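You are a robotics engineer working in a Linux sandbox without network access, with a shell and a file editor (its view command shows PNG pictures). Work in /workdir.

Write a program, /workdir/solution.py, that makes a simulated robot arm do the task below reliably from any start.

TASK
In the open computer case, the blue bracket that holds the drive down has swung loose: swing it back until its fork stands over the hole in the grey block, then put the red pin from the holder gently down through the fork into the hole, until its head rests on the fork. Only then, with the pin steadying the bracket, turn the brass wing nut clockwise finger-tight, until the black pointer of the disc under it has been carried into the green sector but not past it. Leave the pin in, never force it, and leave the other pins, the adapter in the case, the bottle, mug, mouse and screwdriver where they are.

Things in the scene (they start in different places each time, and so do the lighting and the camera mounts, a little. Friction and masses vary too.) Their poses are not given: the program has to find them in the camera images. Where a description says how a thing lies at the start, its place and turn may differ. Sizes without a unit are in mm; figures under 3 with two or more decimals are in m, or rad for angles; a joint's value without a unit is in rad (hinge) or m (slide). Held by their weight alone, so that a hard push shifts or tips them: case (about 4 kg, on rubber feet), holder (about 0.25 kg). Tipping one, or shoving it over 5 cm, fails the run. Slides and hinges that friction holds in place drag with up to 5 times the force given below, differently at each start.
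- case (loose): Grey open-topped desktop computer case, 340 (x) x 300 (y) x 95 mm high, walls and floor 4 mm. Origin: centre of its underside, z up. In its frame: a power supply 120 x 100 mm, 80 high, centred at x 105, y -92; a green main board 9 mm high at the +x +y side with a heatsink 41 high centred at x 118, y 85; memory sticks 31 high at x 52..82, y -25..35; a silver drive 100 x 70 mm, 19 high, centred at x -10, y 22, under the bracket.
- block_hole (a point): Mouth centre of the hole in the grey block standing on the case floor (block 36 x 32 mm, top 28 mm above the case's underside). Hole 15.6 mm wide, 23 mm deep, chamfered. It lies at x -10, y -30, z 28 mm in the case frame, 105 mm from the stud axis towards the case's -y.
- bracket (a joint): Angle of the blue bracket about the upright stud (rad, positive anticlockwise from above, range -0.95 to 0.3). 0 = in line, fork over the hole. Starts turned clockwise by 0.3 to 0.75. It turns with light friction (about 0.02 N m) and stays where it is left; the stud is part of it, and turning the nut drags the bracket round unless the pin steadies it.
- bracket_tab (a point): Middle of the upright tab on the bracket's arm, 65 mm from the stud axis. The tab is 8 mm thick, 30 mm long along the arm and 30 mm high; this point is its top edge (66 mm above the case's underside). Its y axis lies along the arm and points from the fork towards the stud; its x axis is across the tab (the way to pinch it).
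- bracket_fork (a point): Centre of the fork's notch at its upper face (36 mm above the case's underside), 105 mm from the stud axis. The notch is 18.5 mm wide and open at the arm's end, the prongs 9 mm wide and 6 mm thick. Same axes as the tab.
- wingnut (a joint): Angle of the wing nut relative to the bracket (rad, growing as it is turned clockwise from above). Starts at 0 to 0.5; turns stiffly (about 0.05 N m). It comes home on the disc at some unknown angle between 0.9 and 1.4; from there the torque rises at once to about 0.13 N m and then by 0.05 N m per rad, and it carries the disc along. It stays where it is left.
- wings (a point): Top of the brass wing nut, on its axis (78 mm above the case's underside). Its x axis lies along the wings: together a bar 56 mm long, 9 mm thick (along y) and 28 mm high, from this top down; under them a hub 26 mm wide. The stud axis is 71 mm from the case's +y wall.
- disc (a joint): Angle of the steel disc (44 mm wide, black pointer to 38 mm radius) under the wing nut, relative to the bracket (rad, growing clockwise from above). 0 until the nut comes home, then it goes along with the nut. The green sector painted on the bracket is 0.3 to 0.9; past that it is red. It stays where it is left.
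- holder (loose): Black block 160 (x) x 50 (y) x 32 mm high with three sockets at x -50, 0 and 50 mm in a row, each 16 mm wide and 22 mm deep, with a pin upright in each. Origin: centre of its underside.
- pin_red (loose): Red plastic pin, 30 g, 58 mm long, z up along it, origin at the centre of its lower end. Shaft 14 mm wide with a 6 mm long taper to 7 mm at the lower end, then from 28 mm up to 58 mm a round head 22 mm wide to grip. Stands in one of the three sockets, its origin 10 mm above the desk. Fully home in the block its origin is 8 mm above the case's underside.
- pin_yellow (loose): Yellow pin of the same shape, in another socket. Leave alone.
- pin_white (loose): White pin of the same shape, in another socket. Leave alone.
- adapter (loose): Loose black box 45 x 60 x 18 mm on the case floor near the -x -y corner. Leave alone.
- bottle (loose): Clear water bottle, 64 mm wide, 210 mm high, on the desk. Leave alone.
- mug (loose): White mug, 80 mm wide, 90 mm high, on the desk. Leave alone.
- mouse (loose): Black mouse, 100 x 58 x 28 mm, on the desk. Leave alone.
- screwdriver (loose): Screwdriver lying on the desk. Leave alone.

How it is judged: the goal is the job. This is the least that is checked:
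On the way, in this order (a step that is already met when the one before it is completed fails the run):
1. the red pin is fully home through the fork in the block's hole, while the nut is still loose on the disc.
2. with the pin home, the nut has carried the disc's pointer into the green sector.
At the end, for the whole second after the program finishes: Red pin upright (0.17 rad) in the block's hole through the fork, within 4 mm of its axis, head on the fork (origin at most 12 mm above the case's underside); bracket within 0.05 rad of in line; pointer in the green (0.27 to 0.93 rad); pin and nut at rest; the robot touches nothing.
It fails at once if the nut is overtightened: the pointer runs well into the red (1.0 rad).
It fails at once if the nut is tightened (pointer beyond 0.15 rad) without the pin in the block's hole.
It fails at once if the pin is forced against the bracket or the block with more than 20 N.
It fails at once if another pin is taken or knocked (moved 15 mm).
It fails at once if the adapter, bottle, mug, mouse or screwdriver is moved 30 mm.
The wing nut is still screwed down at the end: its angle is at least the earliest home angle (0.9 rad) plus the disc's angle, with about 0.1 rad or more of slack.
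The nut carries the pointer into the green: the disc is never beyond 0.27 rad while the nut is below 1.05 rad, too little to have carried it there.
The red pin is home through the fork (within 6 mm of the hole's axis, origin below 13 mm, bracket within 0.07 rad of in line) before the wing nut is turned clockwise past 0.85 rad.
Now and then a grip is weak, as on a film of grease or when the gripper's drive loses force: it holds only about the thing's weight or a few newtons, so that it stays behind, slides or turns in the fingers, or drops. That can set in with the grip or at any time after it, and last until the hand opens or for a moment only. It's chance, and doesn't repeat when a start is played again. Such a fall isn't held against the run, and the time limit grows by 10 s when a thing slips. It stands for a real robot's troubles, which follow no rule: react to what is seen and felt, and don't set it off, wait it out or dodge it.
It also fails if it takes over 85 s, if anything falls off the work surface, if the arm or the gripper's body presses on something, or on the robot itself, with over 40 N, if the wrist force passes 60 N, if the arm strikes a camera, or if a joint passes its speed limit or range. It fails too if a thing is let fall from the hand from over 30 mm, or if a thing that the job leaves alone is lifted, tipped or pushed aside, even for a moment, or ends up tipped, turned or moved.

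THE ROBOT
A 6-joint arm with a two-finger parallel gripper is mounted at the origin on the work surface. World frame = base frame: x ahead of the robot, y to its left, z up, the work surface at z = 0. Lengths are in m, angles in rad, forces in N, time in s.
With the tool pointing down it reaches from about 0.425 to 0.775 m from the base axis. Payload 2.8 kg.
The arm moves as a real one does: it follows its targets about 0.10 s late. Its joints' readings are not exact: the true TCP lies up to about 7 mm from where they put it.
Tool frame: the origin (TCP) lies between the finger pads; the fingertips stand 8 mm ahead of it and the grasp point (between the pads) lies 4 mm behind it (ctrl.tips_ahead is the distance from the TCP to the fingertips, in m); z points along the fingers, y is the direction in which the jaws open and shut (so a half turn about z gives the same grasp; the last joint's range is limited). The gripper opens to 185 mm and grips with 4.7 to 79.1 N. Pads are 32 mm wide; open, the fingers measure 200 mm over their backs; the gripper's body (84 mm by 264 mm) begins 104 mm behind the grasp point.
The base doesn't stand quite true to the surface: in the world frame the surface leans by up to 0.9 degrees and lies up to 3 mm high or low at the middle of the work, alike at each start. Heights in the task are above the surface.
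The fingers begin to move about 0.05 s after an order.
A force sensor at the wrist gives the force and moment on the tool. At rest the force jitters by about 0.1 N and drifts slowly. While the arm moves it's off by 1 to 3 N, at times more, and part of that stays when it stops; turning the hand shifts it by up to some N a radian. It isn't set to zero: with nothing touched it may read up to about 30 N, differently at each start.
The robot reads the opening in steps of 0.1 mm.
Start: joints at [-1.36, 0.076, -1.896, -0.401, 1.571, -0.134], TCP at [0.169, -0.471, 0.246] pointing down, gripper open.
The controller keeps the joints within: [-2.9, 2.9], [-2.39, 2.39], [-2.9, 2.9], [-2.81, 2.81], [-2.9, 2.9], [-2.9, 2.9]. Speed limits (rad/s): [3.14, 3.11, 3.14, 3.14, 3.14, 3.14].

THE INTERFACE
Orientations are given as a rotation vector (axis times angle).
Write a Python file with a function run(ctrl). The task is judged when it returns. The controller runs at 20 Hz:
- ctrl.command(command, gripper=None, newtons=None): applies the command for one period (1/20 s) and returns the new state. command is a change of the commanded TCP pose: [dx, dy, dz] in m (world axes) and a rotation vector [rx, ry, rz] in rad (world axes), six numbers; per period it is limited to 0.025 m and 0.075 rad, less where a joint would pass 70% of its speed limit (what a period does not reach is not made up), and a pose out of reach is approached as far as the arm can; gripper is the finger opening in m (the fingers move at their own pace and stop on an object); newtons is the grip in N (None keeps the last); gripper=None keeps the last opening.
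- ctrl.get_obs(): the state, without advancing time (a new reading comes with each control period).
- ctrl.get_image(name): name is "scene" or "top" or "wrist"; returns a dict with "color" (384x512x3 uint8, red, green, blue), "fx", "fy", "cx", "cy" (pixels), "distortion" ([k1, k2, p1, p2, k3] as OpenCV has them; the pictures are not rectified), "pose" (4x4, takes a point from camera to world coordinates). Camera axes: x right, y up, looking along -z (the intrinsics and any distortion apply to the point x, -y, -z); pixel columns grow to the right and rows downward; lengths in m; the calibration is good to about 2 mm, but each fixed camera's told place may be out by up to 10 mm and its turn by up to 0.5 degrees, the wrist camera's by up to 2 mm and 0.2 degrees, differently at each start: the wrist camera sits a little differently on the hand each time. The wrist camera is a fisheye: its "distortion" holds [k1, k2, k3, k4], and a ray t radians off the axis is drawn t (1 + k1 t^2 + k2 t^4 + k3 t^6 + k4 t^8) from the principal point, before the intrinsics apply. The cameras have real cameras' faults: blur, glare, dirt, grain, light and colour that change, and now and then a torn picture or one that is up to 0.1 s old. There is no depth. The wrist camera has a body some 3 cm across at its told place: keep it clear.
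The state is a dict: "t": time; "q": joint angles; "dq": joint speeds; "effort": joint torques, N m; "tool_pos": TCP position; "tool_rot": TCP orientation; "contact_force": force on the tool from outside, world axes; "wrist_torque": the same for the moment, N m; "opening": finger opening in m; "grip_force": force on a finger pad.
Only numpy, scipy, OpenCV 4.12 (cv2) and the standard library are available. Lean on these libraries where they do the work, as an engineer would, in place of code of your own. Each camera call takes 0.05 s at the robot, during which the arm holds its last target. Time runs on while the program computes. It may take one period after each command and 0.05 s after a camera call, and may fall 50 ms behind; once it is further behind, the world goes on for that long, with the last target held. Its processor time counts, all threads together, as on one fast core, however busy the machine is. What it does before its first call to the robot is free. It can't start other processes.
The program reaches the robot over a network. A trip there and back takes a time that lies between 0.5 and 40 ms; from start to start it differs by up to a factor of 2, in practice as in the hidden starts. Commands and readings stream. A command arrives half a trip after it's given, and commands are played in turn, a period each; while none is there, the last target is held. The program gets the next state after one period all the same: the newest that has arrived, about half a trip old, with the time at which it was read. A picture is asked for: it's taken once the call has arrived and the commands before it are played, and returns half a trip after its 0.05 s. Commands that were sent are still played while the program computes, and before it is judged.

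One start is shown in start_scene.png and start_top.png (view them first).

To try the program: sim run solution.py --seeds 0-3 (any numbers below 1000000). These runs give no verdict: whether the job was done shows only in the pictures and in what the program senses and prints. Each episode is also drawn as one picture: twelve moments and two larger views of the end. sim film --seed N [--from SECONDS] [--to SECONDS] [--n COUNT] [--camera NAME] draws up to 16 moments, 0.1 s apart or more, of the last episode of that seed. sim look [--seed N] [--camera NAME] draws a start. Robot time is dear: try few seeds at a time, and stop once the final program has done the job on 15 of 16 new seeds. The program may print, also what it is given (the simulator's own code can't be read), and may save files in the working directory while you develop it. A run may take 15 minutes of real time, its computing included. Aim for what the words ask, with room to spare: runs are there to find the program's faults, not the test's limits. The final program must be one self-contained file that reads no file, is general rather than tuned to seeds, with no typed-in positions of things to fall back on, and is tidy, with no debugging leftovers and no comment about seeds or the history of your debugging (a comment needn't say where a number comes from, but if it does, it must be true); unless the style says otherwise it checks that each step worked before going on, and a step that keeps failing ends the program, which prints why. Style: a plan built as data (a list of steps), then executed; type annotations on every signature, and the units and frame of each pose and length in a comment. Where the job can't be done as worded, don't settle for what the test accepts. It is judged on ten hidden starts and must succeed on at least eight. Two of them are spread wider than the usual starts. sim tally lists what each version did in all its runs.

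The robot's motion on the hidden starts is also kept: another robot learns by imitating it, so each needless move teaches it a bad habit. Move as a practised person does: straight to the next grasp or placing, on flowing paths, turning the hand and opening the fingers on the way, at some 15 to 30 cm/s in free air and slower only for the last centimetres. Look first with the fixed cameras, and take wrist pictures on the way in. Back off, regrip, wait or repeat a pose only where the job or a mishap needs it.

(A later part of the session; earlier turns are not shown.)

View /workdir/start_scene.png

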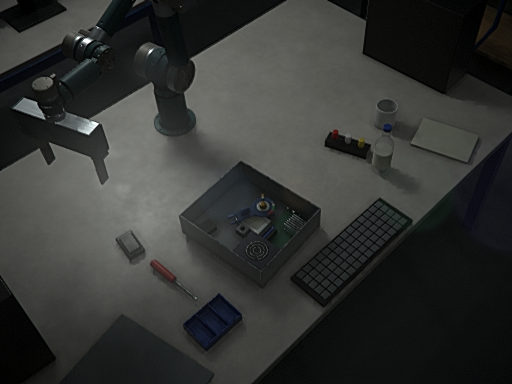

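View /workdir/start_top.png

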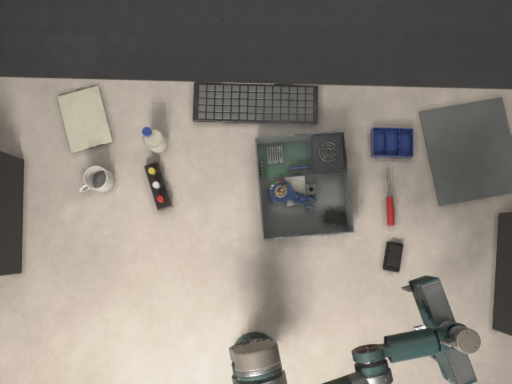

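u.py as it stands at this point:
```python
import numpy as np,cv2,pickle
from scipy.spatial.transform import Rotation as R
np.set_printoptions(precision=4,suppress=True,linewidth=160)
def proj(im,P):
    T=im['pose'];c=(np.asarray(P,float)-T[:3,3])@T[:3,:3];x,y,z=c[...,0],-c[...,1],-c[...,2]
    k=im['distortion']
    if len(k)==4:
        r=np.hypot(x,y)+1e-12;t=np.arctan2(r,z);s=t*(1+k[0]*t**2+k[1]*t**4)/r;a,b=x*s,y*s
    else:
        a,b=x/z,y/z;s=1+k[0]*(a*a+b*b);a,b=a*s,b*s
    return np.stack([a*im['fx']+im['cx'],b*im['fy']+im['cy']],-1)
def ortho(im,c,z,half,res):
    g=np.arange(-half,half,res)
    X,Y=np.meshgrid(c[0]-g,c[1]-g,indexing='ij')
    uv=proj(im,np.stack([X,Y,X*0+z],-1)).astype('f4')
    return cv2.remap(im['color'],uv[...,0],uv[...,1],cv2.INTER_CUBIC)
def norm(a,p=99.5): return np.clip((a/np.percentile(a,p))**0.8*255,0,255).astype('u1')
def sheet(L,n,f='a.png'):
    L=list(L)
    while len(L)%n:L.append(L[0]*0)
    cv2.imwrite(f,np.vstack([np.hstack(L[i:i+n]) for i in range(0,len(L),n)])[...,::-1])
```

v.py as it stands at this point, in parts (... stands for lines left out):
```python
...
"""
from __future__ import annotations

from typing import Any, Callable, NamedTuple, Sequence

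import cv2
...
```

```bash
cd /workdir; sed -i 's/-0.094)/-0.093)/g' v.py; cp v.py solution.py; cat >> solution.py <<'E'
HEAD_OUTLINE = head_outline(0.0, RED, PIN_LENGTH)
GOOD_MATCH = 0.55  # share of an outline that must lie on edges


# ---------------------------------------------------------------- finding things from afar

def ring_mean(image: Array, inner: float, outer: float) -> Array:
    """Mean of an image over a ring (radii in pixels) about every pixel."""
    reach = int(outer) + 1
    radius = np.hypot(*np.mgrid[-reach:reach + 1, -reach:reach + 1])
    kernel = np.clip(outer + 0.5 - radius, 0, 1) * np.clip(radius - inner + 1, 0, 1)
    return cv2.filter2D(image, -1, np.float32(kernel / kernel.sum()))


def peaks(score: Array, count: int) -> Array:
    """Pixels of the highest local maxima, best first."""
    rows, columns = np.nonzero(score == cv2.dilate(score, np.ones((9, 9), np.uint8)))
    best = np.argsort(-score[rows, columns])[:count]
    return np.c_[columns[best], rows[best]]


class Overview:
    """Rough places of things in the top camera's picture."""

    def __init__(self, picture: Picture) -> None:
        self.picture = picture
        self.tint = cv2.split(tints(picture.rgb.reshape(-1, 3) @ CHANNEL_MIX.T)
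                              .reshape(*picture.hidden.shape, -1))
        self.scale = picture.focal[0] / picture.pose[2, 3]  # pixels per m on the desk

    def ring(self, image: Array, inner: float, outer: float) -> Array:
        """Mean over a ring whose radii are given in m on the desk."""
        return ring_mean(image, inner * self.scale, outer * self.scale)

    def case(self) -> Array:
        """The case's place and the bracket's angle: a blue ring round brass, by a green board."""
        blue, at = self.tint[BLUE], self.picture.tints_at
        plate = self.ring(blue, 0.027, 0.040)
        score = np.minimum(plate - self.ring(blue, 0, 0.016),
                           2 * (plate - self.ring(blue, 0.049, 0.060)))
        arm = grid([-0.012, 0, 0.012], np.linspace(-0.11, -0.05, 13), [PLATE_TOP])
        board = grid([0.12, 0.14, 0.16], [-0.04, -0.06, -0.08], [0.009])
        circle = polar(1.0, np.arange(12) * np.pi / 6)
        for stud in self.picture.on_plane(peaks(score, 4), PLATE_TOP) * [1, 1, 0]:
            yaws = np.arange(-np.pi, np.pi, 0.02)
            along = at(to_world(turned(stud, yaws)[:, None], arm))[..., BLUE].mean(1)
            arm_yaw = yaws[along.argmax()]
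            places = turned(stud, arm_yaw + np.arange(0.15, 1.0, 0.01))[:, None]
            hole = at(to_world(places, HOLE + 0.013 * circle)) - at(to_world(places, HOLE + 0.003 * circle))
            green = at(to_world(places, board))[..., GREEN].mean(1)
            best = np.argmax(hole[..., LIGHT].mean(1) + 2 * green)
            if green[best] > 0.03:
                return np.r_[places[best, 0], arm_yaw - places[best, 0, 3]]
        raise StepFailed("the case is not to be seen")

    def holder(self) -> tuple[Array, Array]:
        """The holder's place, and the x of the red, yellow and white pins (m, holder frame)."""
        red, at = self.tint[RED], self.picture.tints_at
        score = self.ring(red, 0, 0.009) - 2 * self.ring(np.maximum(red, 0), 0.019, 0.028)
        top = PIN_STORED + PIN_LENGTH
        block = grid([-0.07, -0.025, 0.025, 0.07], [-0.012, 0.012], [0.032])
        yaws = np.arange(-np.pi, np.pi, 0.03)
        found = []
        for pixel in peaks(score, 5):
            places = turned(self.picture.on_plane(pixel, top) * [1, 1, 0], yaws)[:, None]
            for sockets in SOCKET_PITCH * np.array([[-1, 0, 1], [-1, 1, 0], [0, 1, -1]]):
                centre = np.array([-sockets[0], 0, 0])
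                heads = at(to_world(places, centre + grid(sockets, [0], [top])))
                black = at(to_world(places, centre + block))[..., LIGHT].max(1)
                others = np.minimum(heads[:, 1, YELLOW], heads[:, 2, LIGHT] - black)
                best = others.argmax()
                found.append((min(others[best], score[pixel[1], pixel[0]]) + 0.2 * others[best],
                              np.r_[to_world(places[best, 0], centre), yaws[best]], sockets))
        merit, place, sockets = max(found, key=itemgetter(0))
        if merit < 0.08:
            raise StepFailed("the holder is not to be seen")
        return place, sockets

    def bottle(self) -> Array:
        """The bottle's blue cap (m, world frame)."""
        blue = self.tint[BLUE]
        score = self.ring(blue, 0, 0.013) - 3 * self.ring(np.maximum(blue, 0), 0.025, 0.040)
        return self.picture.on_plane(peaks(score, 1)[0], 0.205)


# ---------------------------------------------------------------- measuring from the wrist

def measure_case(picture: Picture, guess: Array, reach: float) -> Array:
    """The case's place and the bracket's angle, from a guess that is within reach (m)."""
    start = search_outline(picture, BRACKET_OUTLINE, guess, reach)
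    start, _ = fit_outline(picture, BRACKET_OUTLINE, start, [0.01, 0.01, 0.003, 0.05, 0.1])
    pose, match = fit_outline(picture, CASE_OUTLINE, start, [0.01, 0.01, 0.007, 0.1, 0.1], 0.005)
    if match < GOOD_MATCH:
        raise StepFailed("the wrist camera cannot make out the bracket and the block")
    return pose


def measure_holder(picture: Picture, guess: Array, sockets: Array) -> Array:
    """The holder's place, from a rough one and the pins' x (m, holder frame)."""
    outline = holder_outline(sockets)
    start = search_outline(picture, outline, np.r_[guess, 0], 0.027)
    pose, match = fit_outline(picture, outline, start, [0.01, 0.01, 0.0015, 0.1, 0.1])
    if match < GOOD_MATCH:
        raise StepFailed("the wrist camera cannot make out the holder")
    return pose[:4]


def measure_pin(picture: Picture, guess: Array) -> Array:
    """The lower end (m, world frame) of the upright red pin, taking the guess's height as true."""
    pose, match = fit_outline(picture, HEAD_OUTLINE, np.r_[guess, 0, 0], [0.005, 0.005, 1e-6, 1e-6, 1])
    if match < 0.4 or picture.tints_at(pose[None, :3] + PIN_LENGTH * UP)[0, RED] < 0.1:
        raise StepFailed("the red pin is not where it should be")
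    return pose[:3]


def measure_nut(picture: Picture, bracket: Array, angles: Array) -> float:
    """Which of the nut's possible angles (rad, clockwise on the bracket) the wings stand at."""
    wings = grid([-0.026, -0.023, -0.02, -0.017, 0.017, 0.02, 0.023, 0.026],
                 [-0.003, -0.001, 0.001, 0.003], WINGS_TOP - np.array([0.004, 0.009, 0.014]))
    values, seen = picture.read(to_world(turned(bracket, bracket[3] - angles)[:, None], wings))
    brass = np.tanh(tints(values)[..., YELLOW] / 0.4)
    score = ndimage.gaussian_filter1d((brass * seen).sum(1) / (seen.sum(1) + 8), 3)
    if score.max() < 0.1:
        raise StepFailed("the wrist camera cannot make out the wings")
    return float(angles[score.argmax()])


def measure_pointer(picture: Picture, bracket: Array) -> float:
    """The disc's angle (rad, clockwise on the bracket): the dark gap in the painted sectors."""
    angles = np.arange(-0.3, 1.4, 0.01)
    spokes = polar(np.linspace(0.026, 0.036, 8), np.pi / 2 - angles[:, None], PLATE_TOP + 0.002)
    values, seen = picture.read(to_world(bracket, spokes))
    strongest = np.log(values[..., LIGHT] + values[..., BLUE:YELLOW].max(-1) * 2 / 3 + 0.05)
    flank = 14  # samples from the pointer's middle to just beside it
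    middle = slice(flank, -flank)
    dip = np.minimum(strongest[:-2 * flank], strongest[2 * flank:]) - strongest[middle]
    score = ndimage.gaussian_filter1d((dip * seen[middle]).mean(1), 2)
    if score.max() < 0.08:
        raise StepFailed("the wrist camera cannot make out the pointer")
    return float(angles[middle][score.argmax()])


# ---------------------------------------------------------------- moving

PERIOD = 0.05        # s
CRUISE = 0.28        # m/s in free air
CREEP = 0.07         # m/s over the last or first centimetres next to a thing
ACCELERATION = 0.7   # m/s^2
TURN_RATE = 1.2      # rad/s of the hand in free air


def rounded_path(corners: Array, radius: float) -> Array:
    """Evenly spaced points along a polyline whose corners are rounded (m, world frame)."""
    lengths = np.linalg.norm(np.diff(corners, axis=0), axis=1) + 1e-9
    room = np.full(len(lengths), 0.5)
    room[[0, -1]] = 1.0
    cut = np.minimum(radius / lengths, room)
    t = np.linspace(0, 1, 200)[:, None]
    pieces = [corners[:1]]
    for i, corner in enumerate(corners[1:-1]):
        pieces.append(corner + (1 - t) ** 2 * cut[i] * (corners[i] - corner)
                      + t ** 2 * cut[i + 1] * (corners[i + 2] - corner))
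    points = np.vstack(pieces + [corners[-1:]])
    along = np.r_[0, np.cumsum(np.linalg.norm(np.diff(points, axis=0), axis=1))]
    return np.stack([np.interp(np.linspace(0, along[-1], 200), along, axis) for axis in points.T], 1)


def ease(share: ArrayLike) -> Array:
    """A smooth rise from 0 to 1."""
    share = np.clip(share, 0, 1)
    return share * share * (3 - 2 * share)


def give_way(force: Array) -> Array:
    """The level shift (m per period, world frame) that relieves a sideways force (N, world frame)."""
    level = force * [1, 1, 0]
    size = np.linalg.norm(level) + 1e-9
    return level / size * np.clip((size - 1.5) * 0.00003, 0, 0.0003)


class Arm:
    """The robot, with the TCP pose last commanded (m, world frame)."""

    def __init__(self, ctrl: Any) -> None:
        self.ctrl = ctrl
        self.state = ctrl.get_obs()
        self.pos = self.true_pos.copy()
        self.rot = self.true_rot
        self.jaws: float | None = None     # m, opening ordered
        self.squeeze: float | None = None  # N, grip ordered
        self.camera_shift = np.zeros(3)    # m, tool frame: correction to the wrist camera's place

    @property
    def true_pos(self) -> Array:
        """The TCP as read from the joints (m, world frame)."""
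        return np.asarray(self.state["tool_pos"])

    @property
    def true_rot(self) -> Rotation:
        """The tool's orientation as read from the joints (world frame)."""
        return Rotation.from_rotvec(self.state["tool_rot"])

    @property
    def force(self) -> Array:
        """The wrist force, not zeroed (N, world frame)."""
        return np.asarray(self.state["contact_force"])

    @property
    def opening(self) -> float:
        """The gap between the pads (m)."""
        return self.state["opening"]

    def tick(self, pos: Array, rot: Rotation) -> None:
        """Command a TCP pose (m, world frame) for one period."""
        change = np.r_[pos - self.pos, (rot * self.rot.inv()).as_rotvec()]
        self.state = self.ctrl.command(change, self.jaws, self.squeeze)
        self.pos, self.rot = np.array(pos), rot

    def hold(self, periods: int) -> None:
        """Keep the commanded pose."""
        for _ in range(periods):
            self.tick(self.pos, self.rot)

    def travel(self, via: Sequence[Array], rot: Rotation, slow_start: float = 0.0,
               slow_end: float = 0.0, watch: Callable[[], bool] | None = None) -> bool:
        """Flow past TCP positions to the last (m, world frame), turning to rot on the way.

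        The first slow_start and last slow_end (m) are crept without turning. If watch
        stops holding the arm brakes, and False is returned.
        """
        path = rounded_path(np.vstack([self.pos, *via]), 0.06)
        pitch = max(np.linalg.norm(np.diff(path, axis=0), axis=1).mean(), 1e-6)
        along = pitch * np.arange(len(path))
        start, turn = self.rot, (rot * self.rot.inv()).as_rotvec()
        first, last = min(slow_start, along[-1] / 3), max(along[-1] - slow_end, along[-1] * 2 / 3)
        share = ease((along - first) / (last - first))
        bend = np.linalg.norm(np.gradient(np.gradient(path, pitch, axis=0), pitch, axis=0), axis=1)
        limit = np.minimum.reduce([
            np.where((along < slow_start) | (along > along[-1] - slow_end), CREEP, CRUISE),
            np.sqrt(2 * ACCELERATION / (bend + 1e-9)),
            TURN_RATE / (np.gradient(share, pitch) * np.linalg.norm(turn) + 1e-9)])
        limit[[0, -1]] = 0
        speed = np.sqrt(np.min(limit ** 2 + 2 * ACCELERATION * np.abs(along - along[:, None]), 1))
        times = np.r_[0, np.cumsum(2 * pitch / (speed[1:] + speed[:-1]))]
        now, pace = 0.0, 1.0
        while now < times[-1] and pace > 0:
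            now += pace * PERIOD
            self.tick(np.array([np.interp(now, times, axis) for axis in path.T]),
                      Rotation.from_rotvec(turn * np.interp(now, times, share)) * start)
            if pace < 1 or (watch and not watch()):
                pace -= 0.2
        return pace == 1

    def close(self, newtons: float, width: float, what: str) -> None:
        """Grip a thing of the given width (m)."""
        self.jaws, self.squeeze = 0.0, newtons
        self.hold(2)
        for _ in range(30):
            before = self.opening
            self.hold(1)
            if before - self.opening < 0.0005 and self.opening < width + 0.004:
                break
        if abs(self.opening - width) > 0.004:
            raise StepFailed(f"the fingers closed to {self.opening * 1000:.0f} mm, not on {what}")

    def release(self, opening: float) -> None:
        """Start opening to a width (m), and return once the pads are off what they held."""
        free = min(self.opening + 0.004, opening - 0.001) if self.jaws == 0 else 0
        self.jaws = opening
        for _ in range(20):
            if self.opening >= free:
                return
            self.hold(1)
        raise StepFailed("the fingers do not open")

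    def picture(self, camera: str) -> Picture:
        """Take a picture."""
        shot = dict(self.ctrl.get_image(camera))
        self.state = self.ctrl.get_obs()
        if camera == "wrist":
            shot["pose"] = np.array(shot["pose"])
            shot["pose"][:3, 3] += self.true_rot.apply(self.camera_shift)
        return Picture(shot, self.state)

    def look(self, camera: str, measure: Callable[[Picture], Any]) -> Any:
        """Measure something in a picture, taking another if it is not good enough."""
        for _ in range(2):
            with suppress(StepFailed):
                return measure(self.picture(camera))
        return measure(self.picture(camera))


# ---------------------------------------------------------------- the job

# TCP heights: m above the desk.
OVER_WALLS = 0.135
CARRY_HEIGHT = 0.175
TAB_GRIP_HEIGHT = 0.054
PIN_GRIP_HEIGHT = 0.052
NUT_GRIP_HEIGHT = 0.065
PIN_BELOW_TCP = PIN_GRIP_HEIGHT - PIN_STORED  # m, down to the held pin's lower end
OPEN = 0.044  # m between the pads on the way to any grasp
GREEN_SECTOR = (0.3, 0.9)  # rad, clockwise on the bracket


def at_height(point: Array, z: float) -> Array:
    """The point above or below another at height z (m, world frame)."""
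    return np.r_[point[:2], z]


class Job:
    """What is known of the scene, and the steps that change it."""

    def __init__(self, arm: Arm) -> None:
        self.arm = arm

    @property
    def bracket(self) -> Array:
        """The bracket's place."""
        return turned(self.case, self.case[3] + self.case[4])

    def survey(self) -> None:
        overview = Overview(self.arm.picture("top"))
        self.case = overview.case()
        self.holder, self.sockets = overview.holder()
        self.bottle = overview.bottle()

    def grip_tab(self) -> None:
        arm = self.arm
        arm.release(OPEN)
        tab = to_world(self.bracket, TAB_TOP)
        arm.travel([at_height(tab, 0.17), at_height(tab, 0.125)], pointing_down(self.bracket[3] - np.pi / 2))
        arm.hold(2)
        rough = self.case
        self.case = arm.look("wrist", partial(measure_case, guess=rough, reach=0.033))
        self.holder[:3] += self.case[:3] - rough[:3]
        self.bottle += self.case[:3] - rough[:3]
        tab = to_world(self.bracket, at_height(TAB_TOP, TAB_GRIP_HEIGHT))
        arm.travel([tab + 0.03 * UP, tab], pointing_down(self.bracket[3] - np.pi / 2), slow_end=0.015)
        arm.close(10, 0.008, "the tab")

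    def swing(self) -> None:
        arm = self.arm
        for k in range(3):
            angle = -self.case[4]
            start, rot, rest, shift = arm.pos, arm.rot, arm.force, np.zeros(3)
            periods = int(6 + abs(angle) * 28)
            for share in ease(np.arange(1, periods + 3) / periods):
                turn = Rotation.from_rotvec(share * angle * UP)
                shift += give_way(arm.force - rest)
                arm.tick(self.case[:3] + turn.apply(start - self.case[:3]) + shift, turn * rot)
            before = self.case
            self.case = arm.look("wrist", partial(measure_case, guess=np.r_[self.case[:4], 0], reach=0))
            off = arm.true_rot.inv().apply(to_world(self.bracket, TAB_TOP) - arm.true_pos)
            print('swing', before, self.case, off, shift)
            if abs(self.case[4]) < 0.015:
                arm.camera_shift[1] -= off[1]
                self.case[:3] -= arm.true_rot.apply([0, off[1], 0])
                return

    def grip_pin(self) -> None:
        arm = self.arm
        arm.release(OPEN)
        pin = to_world(self.holder, [self.sockets[0], 0, PIN_STORED])
        across = wrap(self.holder[3], np.pi)
        yaws = across + np.arange(-1.6, 0.8, 0.05)
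        local = to_world(turned(np.zeros(3), -yaws), self.bottle - pin)
        room = np.linalg.norm(np.maximum(np.abs(local[:, :2]) - [0.042, 0.132], 0), axis=1) - 0.032
        yaw = yaws[np.argmax(np.minimum(room, 0.035) - 0.005 * np.abs(yaws - across))]
        z = self.case[2]
        arm.travel([at_height(arm.pos, z + 0.15), at_height(pin, z + 0.15), at_height(pin, z + 0.13)], pointing_down(yaw), slow_start=0.015)
        arm.hold(2)
        picture = arm.picture("wrist")
        self.holder = measure_holder(picture, self.holder, self.sockets)
        pin0 = to_world(self.holder, [self.sockets[0], 0, PIN_STORED])
        pin = measure_pin(picture, pin0)
        print('pin', pin0, pin, yaw - across)
        grip = pin + PIN_BELOW_TCP * UP
        arm.travel([grip + 0.035 * UP, grip], arm.rot, slow_end=0.015)
        arm.close(20, 0.022, "the pin")
        self.held = arm.true_rot.inv().apply(pin - arm.true_pos)
        print('held', self.held, arm.true_pos)
        self.held[1] = 0
        arm.picture("wrist")

    def carry(self) -> None:
        arm = self.arm
        hole = to_world(self.case[:4], HOLE)
        z = self.case[2]
        rot = pointing_down(self.case[3] - np.pi / 2)
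        arm.travel([at_height(arm.pos, z + CARRY_HEIGHT), at_height(hole, z + CARRY_HEIGHT), at_height(hole, z + 0.10)], rot, slow_start=0.02)
        arm.hold(2)
        picture = arm.picture("wrist")
        try:
            print('over', measure_case(picture, self.case, 0), arm.true_rot.inv().apply(measure_pin(picture, arm.true_pos + arm.true_rot.apply(self.held)) - arm.true_pos))
        except StepFailed as e:
            print(e)
        if arm.opening < 0.018:
            raise StepFailed("lost")

    def insert(self) -> None:
        arm = self.arm
        goal = to_world(self.case[:4], at_height(HOLE, PIN_HOME)) - arm.rot.apply(self.held)
        rest = arm.force
        arm.squeeze = 8
        arm.travel([goal + 0.033 * UP], arm.rot)
        while arm.pos[2] > goal[2] - 0.01 and (arm.force - rest)[2] < 4:
            arm.tick(arm.pos + give_way(arm.force - rest) - 0.0006 * UP, arm.rot)
        print('seat', arm.true_pos, arm.true_pos - goal)
        arm.hold(5)
        arm.picture("wrist")

    def grip_nut(self) -> None:
        arm = self.arm
        arm.release(OPEN)
        z = self.case[2]
        arm.travel([at_height(arm.pos, z + 0.115), at_height(self.case, z + 0.11)], pointing_down(self.case[3] - 0.25), slow_start=0.02)
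        arm.hold(2)
        picture = arm.picture("wrist")
        self.case = measure_case(picture, self.case, 0.006)
        home = to_world(self.case[:4], at_height(HOLE, PIN_HOME))
        self.nut = measure_nut(picture, self.bracket, np.arange(-0.3, 0.8, 0.01))
        print('nut', self.case, self.nut, measure_pin(picture, home) - home, measure_pointer(picture, self.bracket))
        grip = self.case[:3] + NUT_GRIP_HEIGHT * UP
        arm.travel([grip + 0.025 * UP, grip], pointing_down(self.bracket[3] - self.nut), slow_end=0.015)
        self.rest = arm.force
        arm.close(30, 0.009, "the wings")

    def turn(self) -> None:
        arm = self.arm
        angle, rot = 1.72 - self.nut, arm.rot
        periods = int(angle * 40)
        for share in ease(np.arange(1, periods + 3) / periods):
            arm.tick(arm.pos + give_way(arm.force - self.rest), Rotation.from_rotvec(-share * angle * UP) * rot)
        arm.picture("wrist")
        arm.release(0.08)
        arm.travel([arm.pos + 0.07 * UP], arm.rot, slow_start=0.015)
        arm.hold(2)
        picture = arm.picture("wrist")
        self.case = measure_case(picture, self.case, 0.006)
        print('end', self.case, measure_nut(picture, self.bracket, np.arange(0, 2.6, 0.01)), measure_pointer(picture, self.bracket))


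def run(ctrl: Any) -> None:
    job = Job(Arm(ctrl))
    for step in (job.survey, job.grip_tab, job.swing, job.grip_pin, job.carry, job.insert, job.grip_nut, job.turn):
        step()
E
python3 - <<'E'
s=open('solution.py').read()
s=s.replace("from typing import","from contextlib import suppress\nfrom functools import partial\nfrom operator import itemgetter\nfrom typing import")
open('solution.py','w').write(s)
E
cat > wrap.py <<'E'

import pickle as _pk, time as _tm, traceback as _tb, sys as _sys
np.set_printoptions(precision=4,suppress=True,linewidth=200)
_run=run
class _C:
    def __init__(s,c): s.c=c;s.log=[];s.pics=[];s.tips_ahead=c.tips_ahead;s.p=np.array(c.get_obs()['tool_pos']);s.step=''
    def get_obs(s): return s.c.get_obs()
    def command(s,d,g=None,n=None):
        o=s.c.command(d,g,n);s.p=s.p+d[:3];s.log.append(dict(o,cp=s.p,d=d,g=g,n=n,step=s.step));return o
    def get_image(s,n):
        i=s.c.get_image(n);s.pics.append(dict(i,obs=s.c.get_obs(),name=n,step=s.step,job={k:np.copy(v) for k,v in vars(s.job).items() if k!='arm'},shift=s.job.arm.camera_shift.copy()));return i
def run(ctrl):
    c=_C(ctrl)
    def ga(self,n):
        v=object.__getattribute__(self,n)
        if callable(v) and hasattr(v,'__self__'):
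            def f(*a,**k):
                c.job=self;old=c.step;c.step=(old+'/' if old else '')+n
                try: return v(*a,**k)
                finally: c.step=old
            return f
        return v
    Job.__getattribute__=ga
    try: _run(c)
    except Exception: print(_tb.format_exc()[-700:])
    k=_tm.time_ns()%10**9;print('KEY',k);_pk.dump(dict(log=c.log,pics=c.pics),open('/workdir/d2/%d.pkl'%k,'wb'))
E
cat > go.sh <<'E'
mkdir -p d2; cat solution.py $2 wrap.py > dev.py; sim run dev.py --seeds $1 > o.txt; grep -v 'KEY\|printed:' o.txt | sed 's/(forces.*limit)//'
python3 - <<'P'
import re,os
for s,k in re.findall(r'seed (\d+):.*?KEY (\d+)',open('o.txt').read(),re.S): os.rename(f'd2/{k}.pkl',f'd2/s{s}.pkl')
P
E
cat > lg.py <<'E'
from u import *
import sys
d=pickle.load(open(f'd2/s{sys.argv[1]}.pkl','rb'));f0=None
for o in d['log'][::int(sys.argv[3]) if len(sys.argv)>3 else 1]:
    if any(k in o['step'] for k in sys.argv[2].split(',')):
        if f0 is None:f0=o['contact_force'];t0=o['wrist_torque']
        m=R.from_rotvec(o['tool_rot']).as_matrix()
        print('%.2f'%o['t'],o['step'][-9:],(o['tool_pos']*1e3).round(1),((o['tool_pos']-o['cp'])*1e3).round(1),'%.3f'%np.arctan2(m[1,0],m[0,0]),(o['contact_force']-f0).round(1),'%.3f %.1f %.1f'%((o['wrist_torque']-t0)[2],o['opening']*1e3,o['grip_force']))
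E
cat > pc.py <<'E'
from u import *
import sys
L=[]
for s in sys.argv[1].split(','):
    for p in pickle.load(open(f'd2/s{s}.pkl','rb'))['pics']:
        if p['name']=='wrist' and (len(sys.argv)<3 or any(k in p['step'] for k in sys.argv[2].split(','))):
            a=cv2.resize(norm(p['color'][160:250,225:335]),None,fx=4,fy=4,interpolation=2);cv2.putText(a,f"{s} {p['step'][-24:]} {p['obs']['t']:.1f}",(3,15),0,.5,(255,255,0));L.append(a)
sheet(L,4)
E
bash go.sh 2-3; python3 lg.py 3 insert,turn,nut; python3 pc.py 2,3
```

View /workdir/a.png

```text
seed 2: ran (19.86 s, 0.07 s of it while the program computed)
  peaks : {'wrist_N': 13.86, 'joint_speed': 0.53}
    swing [ 0.4683 -0.1034 -0.0015 -0.1865 -0.6272] [ 0.4677 -0.1031 -0.0005 -0.1875 -0.0282] [-0.0002  0.0006 -0.0125] [0.     0.0011 0.    ]
    swing [ 0.4677 -0.1031 -0.0005 -0.1875 -0.0282] [ 0.4676 -0.1032 -0.0004 -0.1874 -0.0006] [-0.0001  0.0006 -0.0126] [0. 0. 0.]
    pin [0.428  0.319  0.0053] [0.428  0.3191 0.0053] 1.3322676295501878e-15
    held [-0.0001 -0.0004  0.0426] [0.428  0.3187 0.0479]
    over [ 0.4686 -0.103  -0.0007 -0.1885 -0.0033] [ 0.0015 -0.0013  0.0426]
    seat [ 0.4492 -0.2073  0.0491] [ 0.0005 -0.0007 -0.001 ]
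    ):
      File "/workdir/dev.py", line 776, in run
        try: _run(c)
             ~~~~^^^
      File "/workdir/dev.py", line 752, in run
        step()
        ~~~~^^
      File "/workdir/dev.py", line 771, in f
        try: return v(*a,**k)
                    ~^^^^^^^^
      File "/workdir/dev.py", line 728, in grip_nut
        print('nut', self.case, self.nut, measure_pin(picture, home) - home, measure_pointer(picture, self.bracket))
                                                                             ~~~~~~~~~~~~~~~^^^^^^^^^^^^^^^^^^^^^^^
      File "/workdir/dev.py", line 444, in measure_pointer
        raise StepFailed("the wrist camera cannot make out the pointer")
    program.StepFailed: the wrist camera cannot make out the pointer
    
seed 3: ran (19.78 s, 0.08 s of it while the program computed)
  peaks : {'wrist_N': 12.61, 'joint_speed': 0.38}
    swing [ 0.5338 -0.0862 -0.0001  0.0286 -0.4177] [ 0.5335 -0.0866  0.0006  0.0294 -0.0088] [-0.0001  0.0002 -0.0122] [ 0.0002 -0.0001  0.    ]
    pin [0.3504 0.3846 0.0064] [0.3504 0.3845 0.0064] 1.3322676295501878e-15
    held [ 0.0002 -0.0003  0.0425] [0.3502 0.3841 0.0489]
    over [ 0.5342 -0.086   0.0002  0.0274 -0.0102] [ 0.0018 -0.0012  0.0425]
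    seat [ 0.5373 -0.1919  0.0502] [ 0.0006 -0.0006 -0.0009]
    ):
      File "/workdir/dev.py", line 776, in run
        try: _run(c)
             ~~~~^^^
      File "/workdir/dev.py", line 752, in run
        step()
        ~~~~^^
      File "/workdir/dev.py", line 771, in f
        try: return v(*a,**k)
                    ~^^^^^^^^
      File "/workdir/dev.py", line 728, in grip_nut
        print('nut', self.case, self.nut, measure_pin(picture, home) - home, measure_pointer(picture, self.bracket))
                                                                             ~~~~~~~~~~~~~~~^^^^^^^^^^^^^^^^^^^^^^^
      File "/workdir/dev.py", line 444, in measure_pointer
        raise StepFailed("the wrist camera cannot make out the pointer")
    program.StepFailed: the wrist camera cannot make out the pointer
    
seed 2 drawn, picture: /workdir/pics/film_19_2.png
seed 3 drawn, picture: /workdir/pics/film_19_3.png
2 run
12.78 insert [ 537.8 -192.8  103.9] [ 1.1 -1.3  4.2] -1.541 [0. 0. 0.] 0.000 21.8 8.0
12.82 insert [ 537.8 -192.8  103.7] [ 1.1 -1.4  6.6] -1.541 [-0.1  0.2  0.2] -0.006 21.8 8.0
12.88 insert [ 538.  -192.9  102.9] [ 1.2 -1.5 10.2] -1.542 [-0.   0.2  0.6] -0.006 21.8 8.0
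12.93 insert [ 538.2 -193.   100.9] [ 1.5 -1.7 12.8] -1.542 [0.6 0.1 0.7] 0.012 21.8 8.0
12.97 insert [ 538.2 -193.    97.1] [ 1.4 -1.7 11.8] -1.542 [0.6 0.5 0.7] -0.015 21.8 8.0
13.03 insert [ 537.4 -192.7   91.9] [ 0.7 -1.3  7.7] -1.542 [0.6 0.4 0.2] 0.002 21.8 8.0
13.07 insert [ 536.3 -192.1   87. ] [-0.4 -0.8  2.8] -1.542 [ 0.1 -0.3 -1.1] -0.010 21.8 8.0
13.12 insert [ 535.5 -191.7   83.8] [-1.2 -0.4  0.3] -1.542 [-0.3 -0.2 -1.2] -0.004 21.8 8.0
13.18 insert [ 535.5 -191.7   83. ] [-1.2 -0.4  0. ] -1.542 [ 0.1  0.4 -1. ] 0.010 21.8 8.0
13.22 insert [ 536.1 -192.    83.3] [-0.6 -0.7  1. ] -1.543 [0.1 0.  0. ] 0.009 21.8 8.0
13.28 insert [ 536.7 -192.3   83.6] [-0.1 -0.9  1.9] -1.543 [-0.  -0.2 -0. ] 0.016 21.8 8.0
13.32 insert [ 537.  -192.5   83.7] [ 0.3 -1.1  2.6] -1.543 [0.1 0.3 0.1] 0.003 21.8 8.0
13.38 insert [ 537.1 -192.5   83.3] [ 0.4 -1.2  2.8] -1.543 [0.7 0.2 0. ] 0.022 21.8 8.0
13.43 insert [ 537.  -192.4   82.6] [ 0.3 -1.1  2.7] -1.543 [-0.   0.1  0.1] -0.015 21.8 8.0
13.47 insert [ 536.8 -192.4   81.8] [ 0.1 -1.   2.5] -1.543 [ 0.3  0.2 -0. ] -0.004 21.8 8.0
13.53 insert [ 536.7 -192.3   81. ] [ 0.  -1.   2.3] -1.543 [ 0.3  0.4 -0.4] 0.005 21.8 8.0
13.57 insert [ 536.7 -192.3   80.4] [-0.  -1.   2.2] -1.543 [ 0.2  0.4 -0.6] 0.009 21.8 8.0
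13.62 insert [ 536.7 -192.3   79.7] [-0.  -1.   2.2] -1.543 [ 0.4  0.1 -0.3] 0.009 21.8 8.0
13.68 insert [ 536.7 -192.2   79.1] [-0.  -0.9  2.2] -1.542 [ 0.3  0.3 -0.1] -0.000 21.8 8.0
13.72 insert [ 536.8 -192.1   78.5] [ 0.  -0.7  2.2] -1.542 [ 0.1  0.2 -0.3] 0.010 21.8 8.0
13.78 insert [ 536.8 -192.    77.9] [ 0.1 -0.6  2.1] -1.542 [-0.1  0.1  0.3] 0.008 21.8 8.0
13.82 insert [ 536.8 -191.9   77.3] [ 0.1 -0.6  2.1] -1.542 [0.3 0.  0.2] 0.007 21.8 8.0
13.88 insert [ 536.8 -191.8   76.7] [ 0.1 -0.5  2.1] -1.542 [ 0.2  0.1 -0.2] 0.005 21.8 8.0
13.93 insert [ 536.8 -191.8   76.1] [ 0.1 -0.5  2.1] -1.541 [ 0.2  0.4 -0. ] -0.003 21.8 8.0
13.97 insert [ 536.8 -191.8   75.4] [ 0.1 -0.5  2.1] -1.541 [ 0.   0.5 -0.2] 0.002 21.8 8.0
14.03 insert [ 536.8 -191.8   74.8] [ 0.1 -0.4  2.1] -1.541 [-0.1  0.5  0. ] -0.001 21.8 8.0
14.07 insert [ 536.8 -191.8   74.2] [ 0.1 -0.4  2.1] -1.541 [-0.3  0.6 -0. ] -0.008 21.8 8.0
14.12 insert [ 536.8 -191.8   73.6] [ 0.1 -0.4  2.1] -1.541 [-0.1  0.5 -0.2] 0.009 21.8 8.0
14.18 insert [ 536.8 -191.8   73. ] [ 0.1 -0.4  2.1] -1.541 [ 0.2  0.4 -0.1] 0.006 21.8 8.0
14.22 insert [ 536.8 -191.8   72.4] [ 0.1 -0.4  2.1] -1.541 [0.3 0.2 0. ] 0.010 21.8 8.0
14.28 insert [ 536.8 -191.8   71.8] [ 0.1 -0.4  2.1] -1.541 [ 0.1  0.4 -0.4] 0.013 21.8 8.0
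14.32 insert [ 536.8 -191.8   71.2] [ 0.1 -0.5  2.1] -1.541 [ 0.2  0.3 -0.2] 0.004 21.8 8.0
14.38 insert [ 536.8 -191.8   70.6] [ 0.1 -0.4  2.1] -1.541 [ 0.3  0.2 -0.1] 0.015 21.8 8.0
14.43 insert [ 536.8 -191.8   70. ] [ 0.1 -0.4  2.1] -1.541 [ 0.4 -0.1 -0. ] 0.000 21.8 8.0
14.47 insert [ 536.8 -191.8   69.4] [ 0.1 -0.5  2.1] -1.541 [ 0.2  0.2 -0.1] -0.011 21.8 8.0
14.53 insert [ 536.8 -191.8   68.8] [ 0.1 -0.5  2.1] -1.541 [ 0.   0.5 -0.1] -0.005 21.8 8.0
14.57 insert [ 536.8 -191.8   68.2] [ 0.1 -0.4  2.1] -1.541 [-0.3  0.2 -0.1] -0.019 21.8 8.0
14.62 insert [ 536.8 -191.8   67.6] [ 0.1 -0.4  2.1] -1.541 [-0.1  0.2 -0.3] 0.001 21.8 8.0
14.68 insert [ 536.8 -191.8   67. ] [ 0.1 -0.4  2.1] -1.541 [-0.1  0.3 -0.3] 0.011 21.8 8.0
14.72 insert [ 536.8 -191.8   66.4] [ 0.1 -0.5  2.1] -1.541 [-0.3  0.5 -0. ] -0.003 21.8 8.0
14.78 insert [ 536.8 -191.8   65.8] [ 0.1 -0.5  2.1] -1.541 [-0.   0.3 -0.2] -0.007 21.8 8.0
14.82 insert [ 536.8 -191.8   65.2] [ 0.1 -0.5  2.1] -1.541 [ 0.1  0.1 -0.1] 0.004 21.8 8.0
14.88 insert [ 536.8 -191.8   64.6] [ 0.1 -0.5  2.1] -1.541 [0.1 0.2 0.1] 0.004 21.8 8.0
14.93 insert [ 536.8 -191.8   64. ] [ 0.1 -0.4  2.1] -1.541 [ 0.   0.3 -0.1] -0.001 21.8 8.0
14.97 insert [ 536.8 -191.8   63.4] [ 0.1 -0.4  2.1] -1.541 [-0.1  0.6 -0. ] 0.007 21.8 8.0
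15.03 insert [ 536.8 -191.8   62.8] [ 0.1 -0.4  2.1] -1.541 [-0.1  0.2 -0.3] -0.005 21.8 8.0
15.07 insert [ 536.8 -191.8   62.2] [ 0.1 -0.4  2.1] -1.541 [ 0.   0.1 -0. ] -0.030 21.8 8.0
15.12 insert [ 536.8 -191.8   61.6] [ 0.1 -0.4  2.1] -1.541 [0.4 0.3 0.1] 0.008 21.8 8.0
15.18 insert [ 536.8 -191.8   61. ] [ 0.1 -0.4  2.1] -1.541 [0.5 0.6 0.3] -0.001 21.8 8.0
15.22 insert [ 536.8 -191.8   60.4] [ 0.1 -0.4  2.1] -1.541 [0.2 0.6 0.3] 0.007 21.8 8.0
15.28 insert [ 536.8 -191.8   59.8] [ 0.1 -0.4  2.1] -1.541 [0.1 0.7 0.2] 0.004 21.8 8.0
15.32 insert [ 536.8 -191.8   59.2] [ 0.1 -0.4  2.1] -1.541 [0.2 0.8 0.2] 0.007 21.8 8.0
15.38 insert [ 536.8 -191.8   58.6] [ 0.1 -0.4  2.1] -1.541 [0.5 0.8 0.2] 0.015 21.8 8.0
15.43 insert [ 536.8 -191.8   58. ] [ 0.1 -0.4  2.1] -1.541 [0.4 0.7 0.1] 0.008 21.8 8.0
15.47 insert [ 536.8 -191.8   57.4] [ 0.1 -0.4  2.1] -1.541 [ 0.5  0.7 -0.2] 0.008 21.8 8.0
15.53 insert [ 536.8 -191.8   56.8] [ 0.1 -0.4  2.1] -1.541 [ 0.5  0.7 -0.1] 0.016 21.8 8.0
15.57 insert [ 536.8 -191.8   56.2] [ 0.1 -0.4  2.1] -1.541 [ 0.5  0.5 -0.2] 0.013 21.8 8.0
15.62 insert [ 536.8 -191.8   55.6] [ 0.1 -0.4  2.1] -1.541 [0.6 1.  0.4] 0.006 21.8 8.0
15.68 insert [ 536.8 -191.7   55. ] [ 0.1 -0.4  2.1] -1.541 [0.8 1.1 0.3] 0.007 21.8 8.0
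15.72 insert [ 536.8 -191.8   54.4] [ 0.1 -0.4  2.1] -1.541 [0.9 0.8 0.1] 0.016 21.8 8.0
15.78 insert [ 536.8 -191.8   53.8] [ 0.1 -0.4  2.1] -1.541 [0.9 1.  0.1] 0.008 21.8 8.0
15.82 insert [ 536.8 -191.7   53.2] [ 0.1 -0.4  2.1] -1.541 [0.7 0.6 0.3] -0.001 21.8 8.0
15.88 insert [ 536.8 -191.8   52.6] [ 0.1 -0.4  2.1] -1.541 [0.4 0.8 0.2] 0.005 21.8 8.0
15.93 insert [ 536.8 -191.7   52. ] [ 0.1 -0.4  2.1] -1.541 [0.5 0.8 0.4] 0.008 21.8 8.0
15.97 insert [ 536.8 -191.7   51.4] [ 0.1 -0.4  2.1] -1.541 [0.7 0.6 0.4] 0.011 21.8 8.0
16.02 insert [ 536.8 -191.7   50.8] [ 0.1 -0.4  2.1] -1.541 [ 0.3  0.8 -0. ] 0.006 21.8 8.0
16.07 insert [ 536.9 -191.8   50.3] [ 0.2 -0.5  2.2] -1.541 [-1.2  1.6  3.4] 0.007 21.8 8.0
16.12 insert [ 537.3 -191.9   50.2] [ 0.6 -0.6  2.7] -1.541 [-1.2  2.6  6.6] 0.017 21.8 8.0
16.18 insert [ 537.6 -192.1   50. ] [ 0.9 -0.8  2.5] -1.541 [-2.3  3.1  9. ] 0.007 21.8 8.0
16.23 insert [ 537.8 -192.2   49.8] [ 1.1 -0.9  2.3] -1.541 [-4.2  2.6 11.6] -0.006 21.8 8.0
16.27 insert [ 537.9 -192.3   49.7] [ 1.2 -1.   2.2] -1.541 [-5.1  2.6 12.4] -0.002 21.8 8.0
16.32 insert [ 537.9 -192.4   49.7] [ 1.2 -1.   2.2] -1.541 [-4.4  2.6 10.9] -0.007 21.8 8.0
16.38 insert [ 537.9 -192.4   49.7] [ 1.2 -1.1  2.2] -1.541 [-4.3  2.5 10.9] 0.009 21.8 8.0
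16.50 grip_nut [ 537.9 -192.4   49.7] [ 1.2 -1.   2.2] -1.541 [-4.4  2.5 10.9] -0.017 21.8 8.0
16.55 grip_nut [ 537.8 -192.4   49.5] [ 1. -1.  2.] -1.541 [-0.3 -0.3 -0.4] 0.004 23.2 0.0
16.60 grip_nut [ 537.4 -192.2   49. ] [ 0.7 -0.8  1.5] -1.541 [-0.4  0.5 -0.4] 0.004 29.3 0.0
16.65 grip_nut [ 537.  -192.    48.5] [ 0.3 -0.7  0.1] -1.541 [-0.3  0.2 -0. ] -0.002 37.5 0.0
16.70 grip_nut [ 537.  -191.9   48.4] [ 0.2 -0.6 -2.6] -1.541 [-0.1  0.1  0.3] -0.001 41.7 0.0
16.75 grip_nut [ 536.9 -191.9   48.4] [ 0.1 -0.6 -6.1] -1.541 [ 0.6 -0.3  0.5] 0.004 43.3 0.0
16.80 grip_nut [ 535.6 -191.3   48.3] [-1.1  0.  -9.7] -1.541 [ 0.4  0.2 -1.3] 0.010 43.8 0.0
16.85 grip_nut [ 534.3 -190.6   49.8] [ -2.4   0.5 -11.7] -1.541 [ 0.2  0.4 -1.4] 0.012 43.9 0.0
16.90 grip_nut [ 533.5 -190.2   53. ] [ -3.2   0.7 -12.1] -1.541 [-0.4  1.  -0.7] -0.006 43.9 0.0
16.95 grip_nut [ 533.7 -190.3   57.3] [ -3.    0.2 -11.3] -1.541 [-0.2  0.8 -0. ] 0.005 44.0 0.0
17.00 grip_nut [ 534.5 -190.6   62.2] [ -2.1  -0.9 -11.5] -1.542 [0.4 0.1 0.2] 0.005 44.0 0.0
17.05 grip_nut [ 535.2 -190.6   67. ] [ -1.4  -2.6 -13.4] -1.541 [0.4 0.3 0.2] -0.003 44.0 0.0
17.10 grip_nut [ 535.4 -189.9   72. ] [ -1.2  -4.7 -15.7] -1.532 [ 0.4  0.3 -0.2] -0.006 44.0 0.0
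17.15 grip_nut [ 535.3 -188.4   77.9] [ -1.1  -6.5 -15.3] -1.504 [ 0.3  0.2 -1.1] -0.016 44.0 0.0
17.20 grip_nut [ 535.5 -186.2   84.8] [ -0.9  -7.6 -12.8] -1.459 [ 0.5  0.3 -0.2] -0.008 44.0 0.0
17.25 grip_nut [ 536.  -183.5   91.6] [-0.3 -8.4 -9.4] -1.405 [ 0.4 -0.5 -0.1] 0.001 44.0 0.0
17.30 grip_nut [ 536.3 -180.4   97.2] [ 0.2 -8.9 -6.6] -1.347 [0.2 0.1 0.3] -0.004 44.0 0.0
17.35 grip_nut [ 536.5 -177.   101.4] [ 0.4 -9.2 -4.7] -1.288 [-0.   0.2  0.5] 0.011 44.0 0.0
17.40 grip_nut [ 536.7 -173.6  104.8] [ 0.8 -9.5 -3.1] -1.228 [-0.2  0.3 -0.2] -0.007 44.0 0.0
17.45 grip_nut [ 537.3 -170.2  107.8] [ 1.5 -9.9 -1.6] -1.168 [-0.1  0.4 -0.5] -0.003 44.0 0.0
17.50 grip_nut [ 538.1 -166.9  110.5] [  2.4 -10.4   0. ] -1.108 [-0.2  0.4 -0.3] -0.010 44.0 0.0
17.55 grip_nut [ 538.8 -163.5  112.8] [  3.2 -10.8   1.4] -1.048 [-0.5  0.6  0.7] 0.008 44.0 0.0
17.60 grip_nut [ 538.9 -159.8  114.2] [  3.4 -10.9   2.2] -0.988 [-0.6  1.   0.5] -0.012 44.0 0.0
17.65 grip_nut [ 538.7 -155.9  115.1] [  3.3 -11.    2.6] -0.928 [-0.4  0.5  0.1] -0.003 44.0 0.0
17.70 grip_nut [ 538.5 -152.   115.7] [  3.2 -11.    2.9] -0.868 [0.3 1.4 0.7] -0.014 44.0 0.0
17.75 grip_nut [ 538.2 -148.1  116.1] [  3.1 -11.2   3.2] -0.808 [-0.2  0.8  0.5] -0.010 44.0 0.0
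17.80 grip_nut [ 537.9 -144.1  116.2] [  2.9 -11.3   3.4] -0.748 [-0.5  1.1  1. ] -0.013 44.0 0.0
17.85 grip_nut [ 537.4 -139.9  116. ] [  2.5 -11.5   3.4] -0.688 [-1.8  2.1  0.4] -0.014 44.0 0.0
17.90 grip_nut [ 536.8 -135.6  115.6] [  2.  -11.7   3.2] -0.628 [-1.8  0.6 -0. ] -0.016 44.0 0.0
17.95 grip_nut [ 536.1 -131.1  115. ] [  1.5 -12.2   2.8] -0.568 [-1.6  1.  -0.3] -0.020 44.0 0.0
18.00 grip_nut [ 535.9 -126.5  114.7] [  1.5 -13.2   2.8] -0.508 [-0.9  0.8  0.4] -0.036 44.0 0.0
18.05 grip_nut [ 535.8 -121.7  114.4] [  1.5 -14.9   2.8] -0.448 [-1.6  0.6 -0. ] -0.015 44.0 0.0
18.10 grip_nut [ 535.7 -116.3  114.2] [  1.6 -16.9   2.9] -0.389 [-2.7  0.5  0.4] -0.025 44.0 0.0
18.15 grip_nut [ 535.5 -110.2  113.9] [  1.6 -16.6   2.9] -0.331 [-1.  -0.3  0.2] -0.029 44.0 0.0
18.20 grip_nut [ 535.3 -103.4  113.5] [  1.5 -14.    2.8] -0.284 [-1.3  0.8  0. ] -0.028 44.0 0.0
18.25 grip_nut [535.  -97.2 113.2] [  1.3 -10.    2.5] -0.252 [-1.2  2.1 -0.2] -0.018 44.0 0.0
18.30 grip_nut [534.8 -92.4 112.9] [ 1.2 -5.9  2.3] -0.235 [-1.2  2.8  0.3] -0.024 44.0 0.0
18.35 grip_nut [534.7 -89.3 112.7] [ 1.  -2.8  2.1] -0.227 [-1.5  2.3  0.4] -0.017 44.0 0.0
18.40 grip_nut [534.4 -87.9 112.4] [ 0.8 -1.3  1.8] -0.223 [-1.9  1.5 -0. ] -0.057 44.0 0.0
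```

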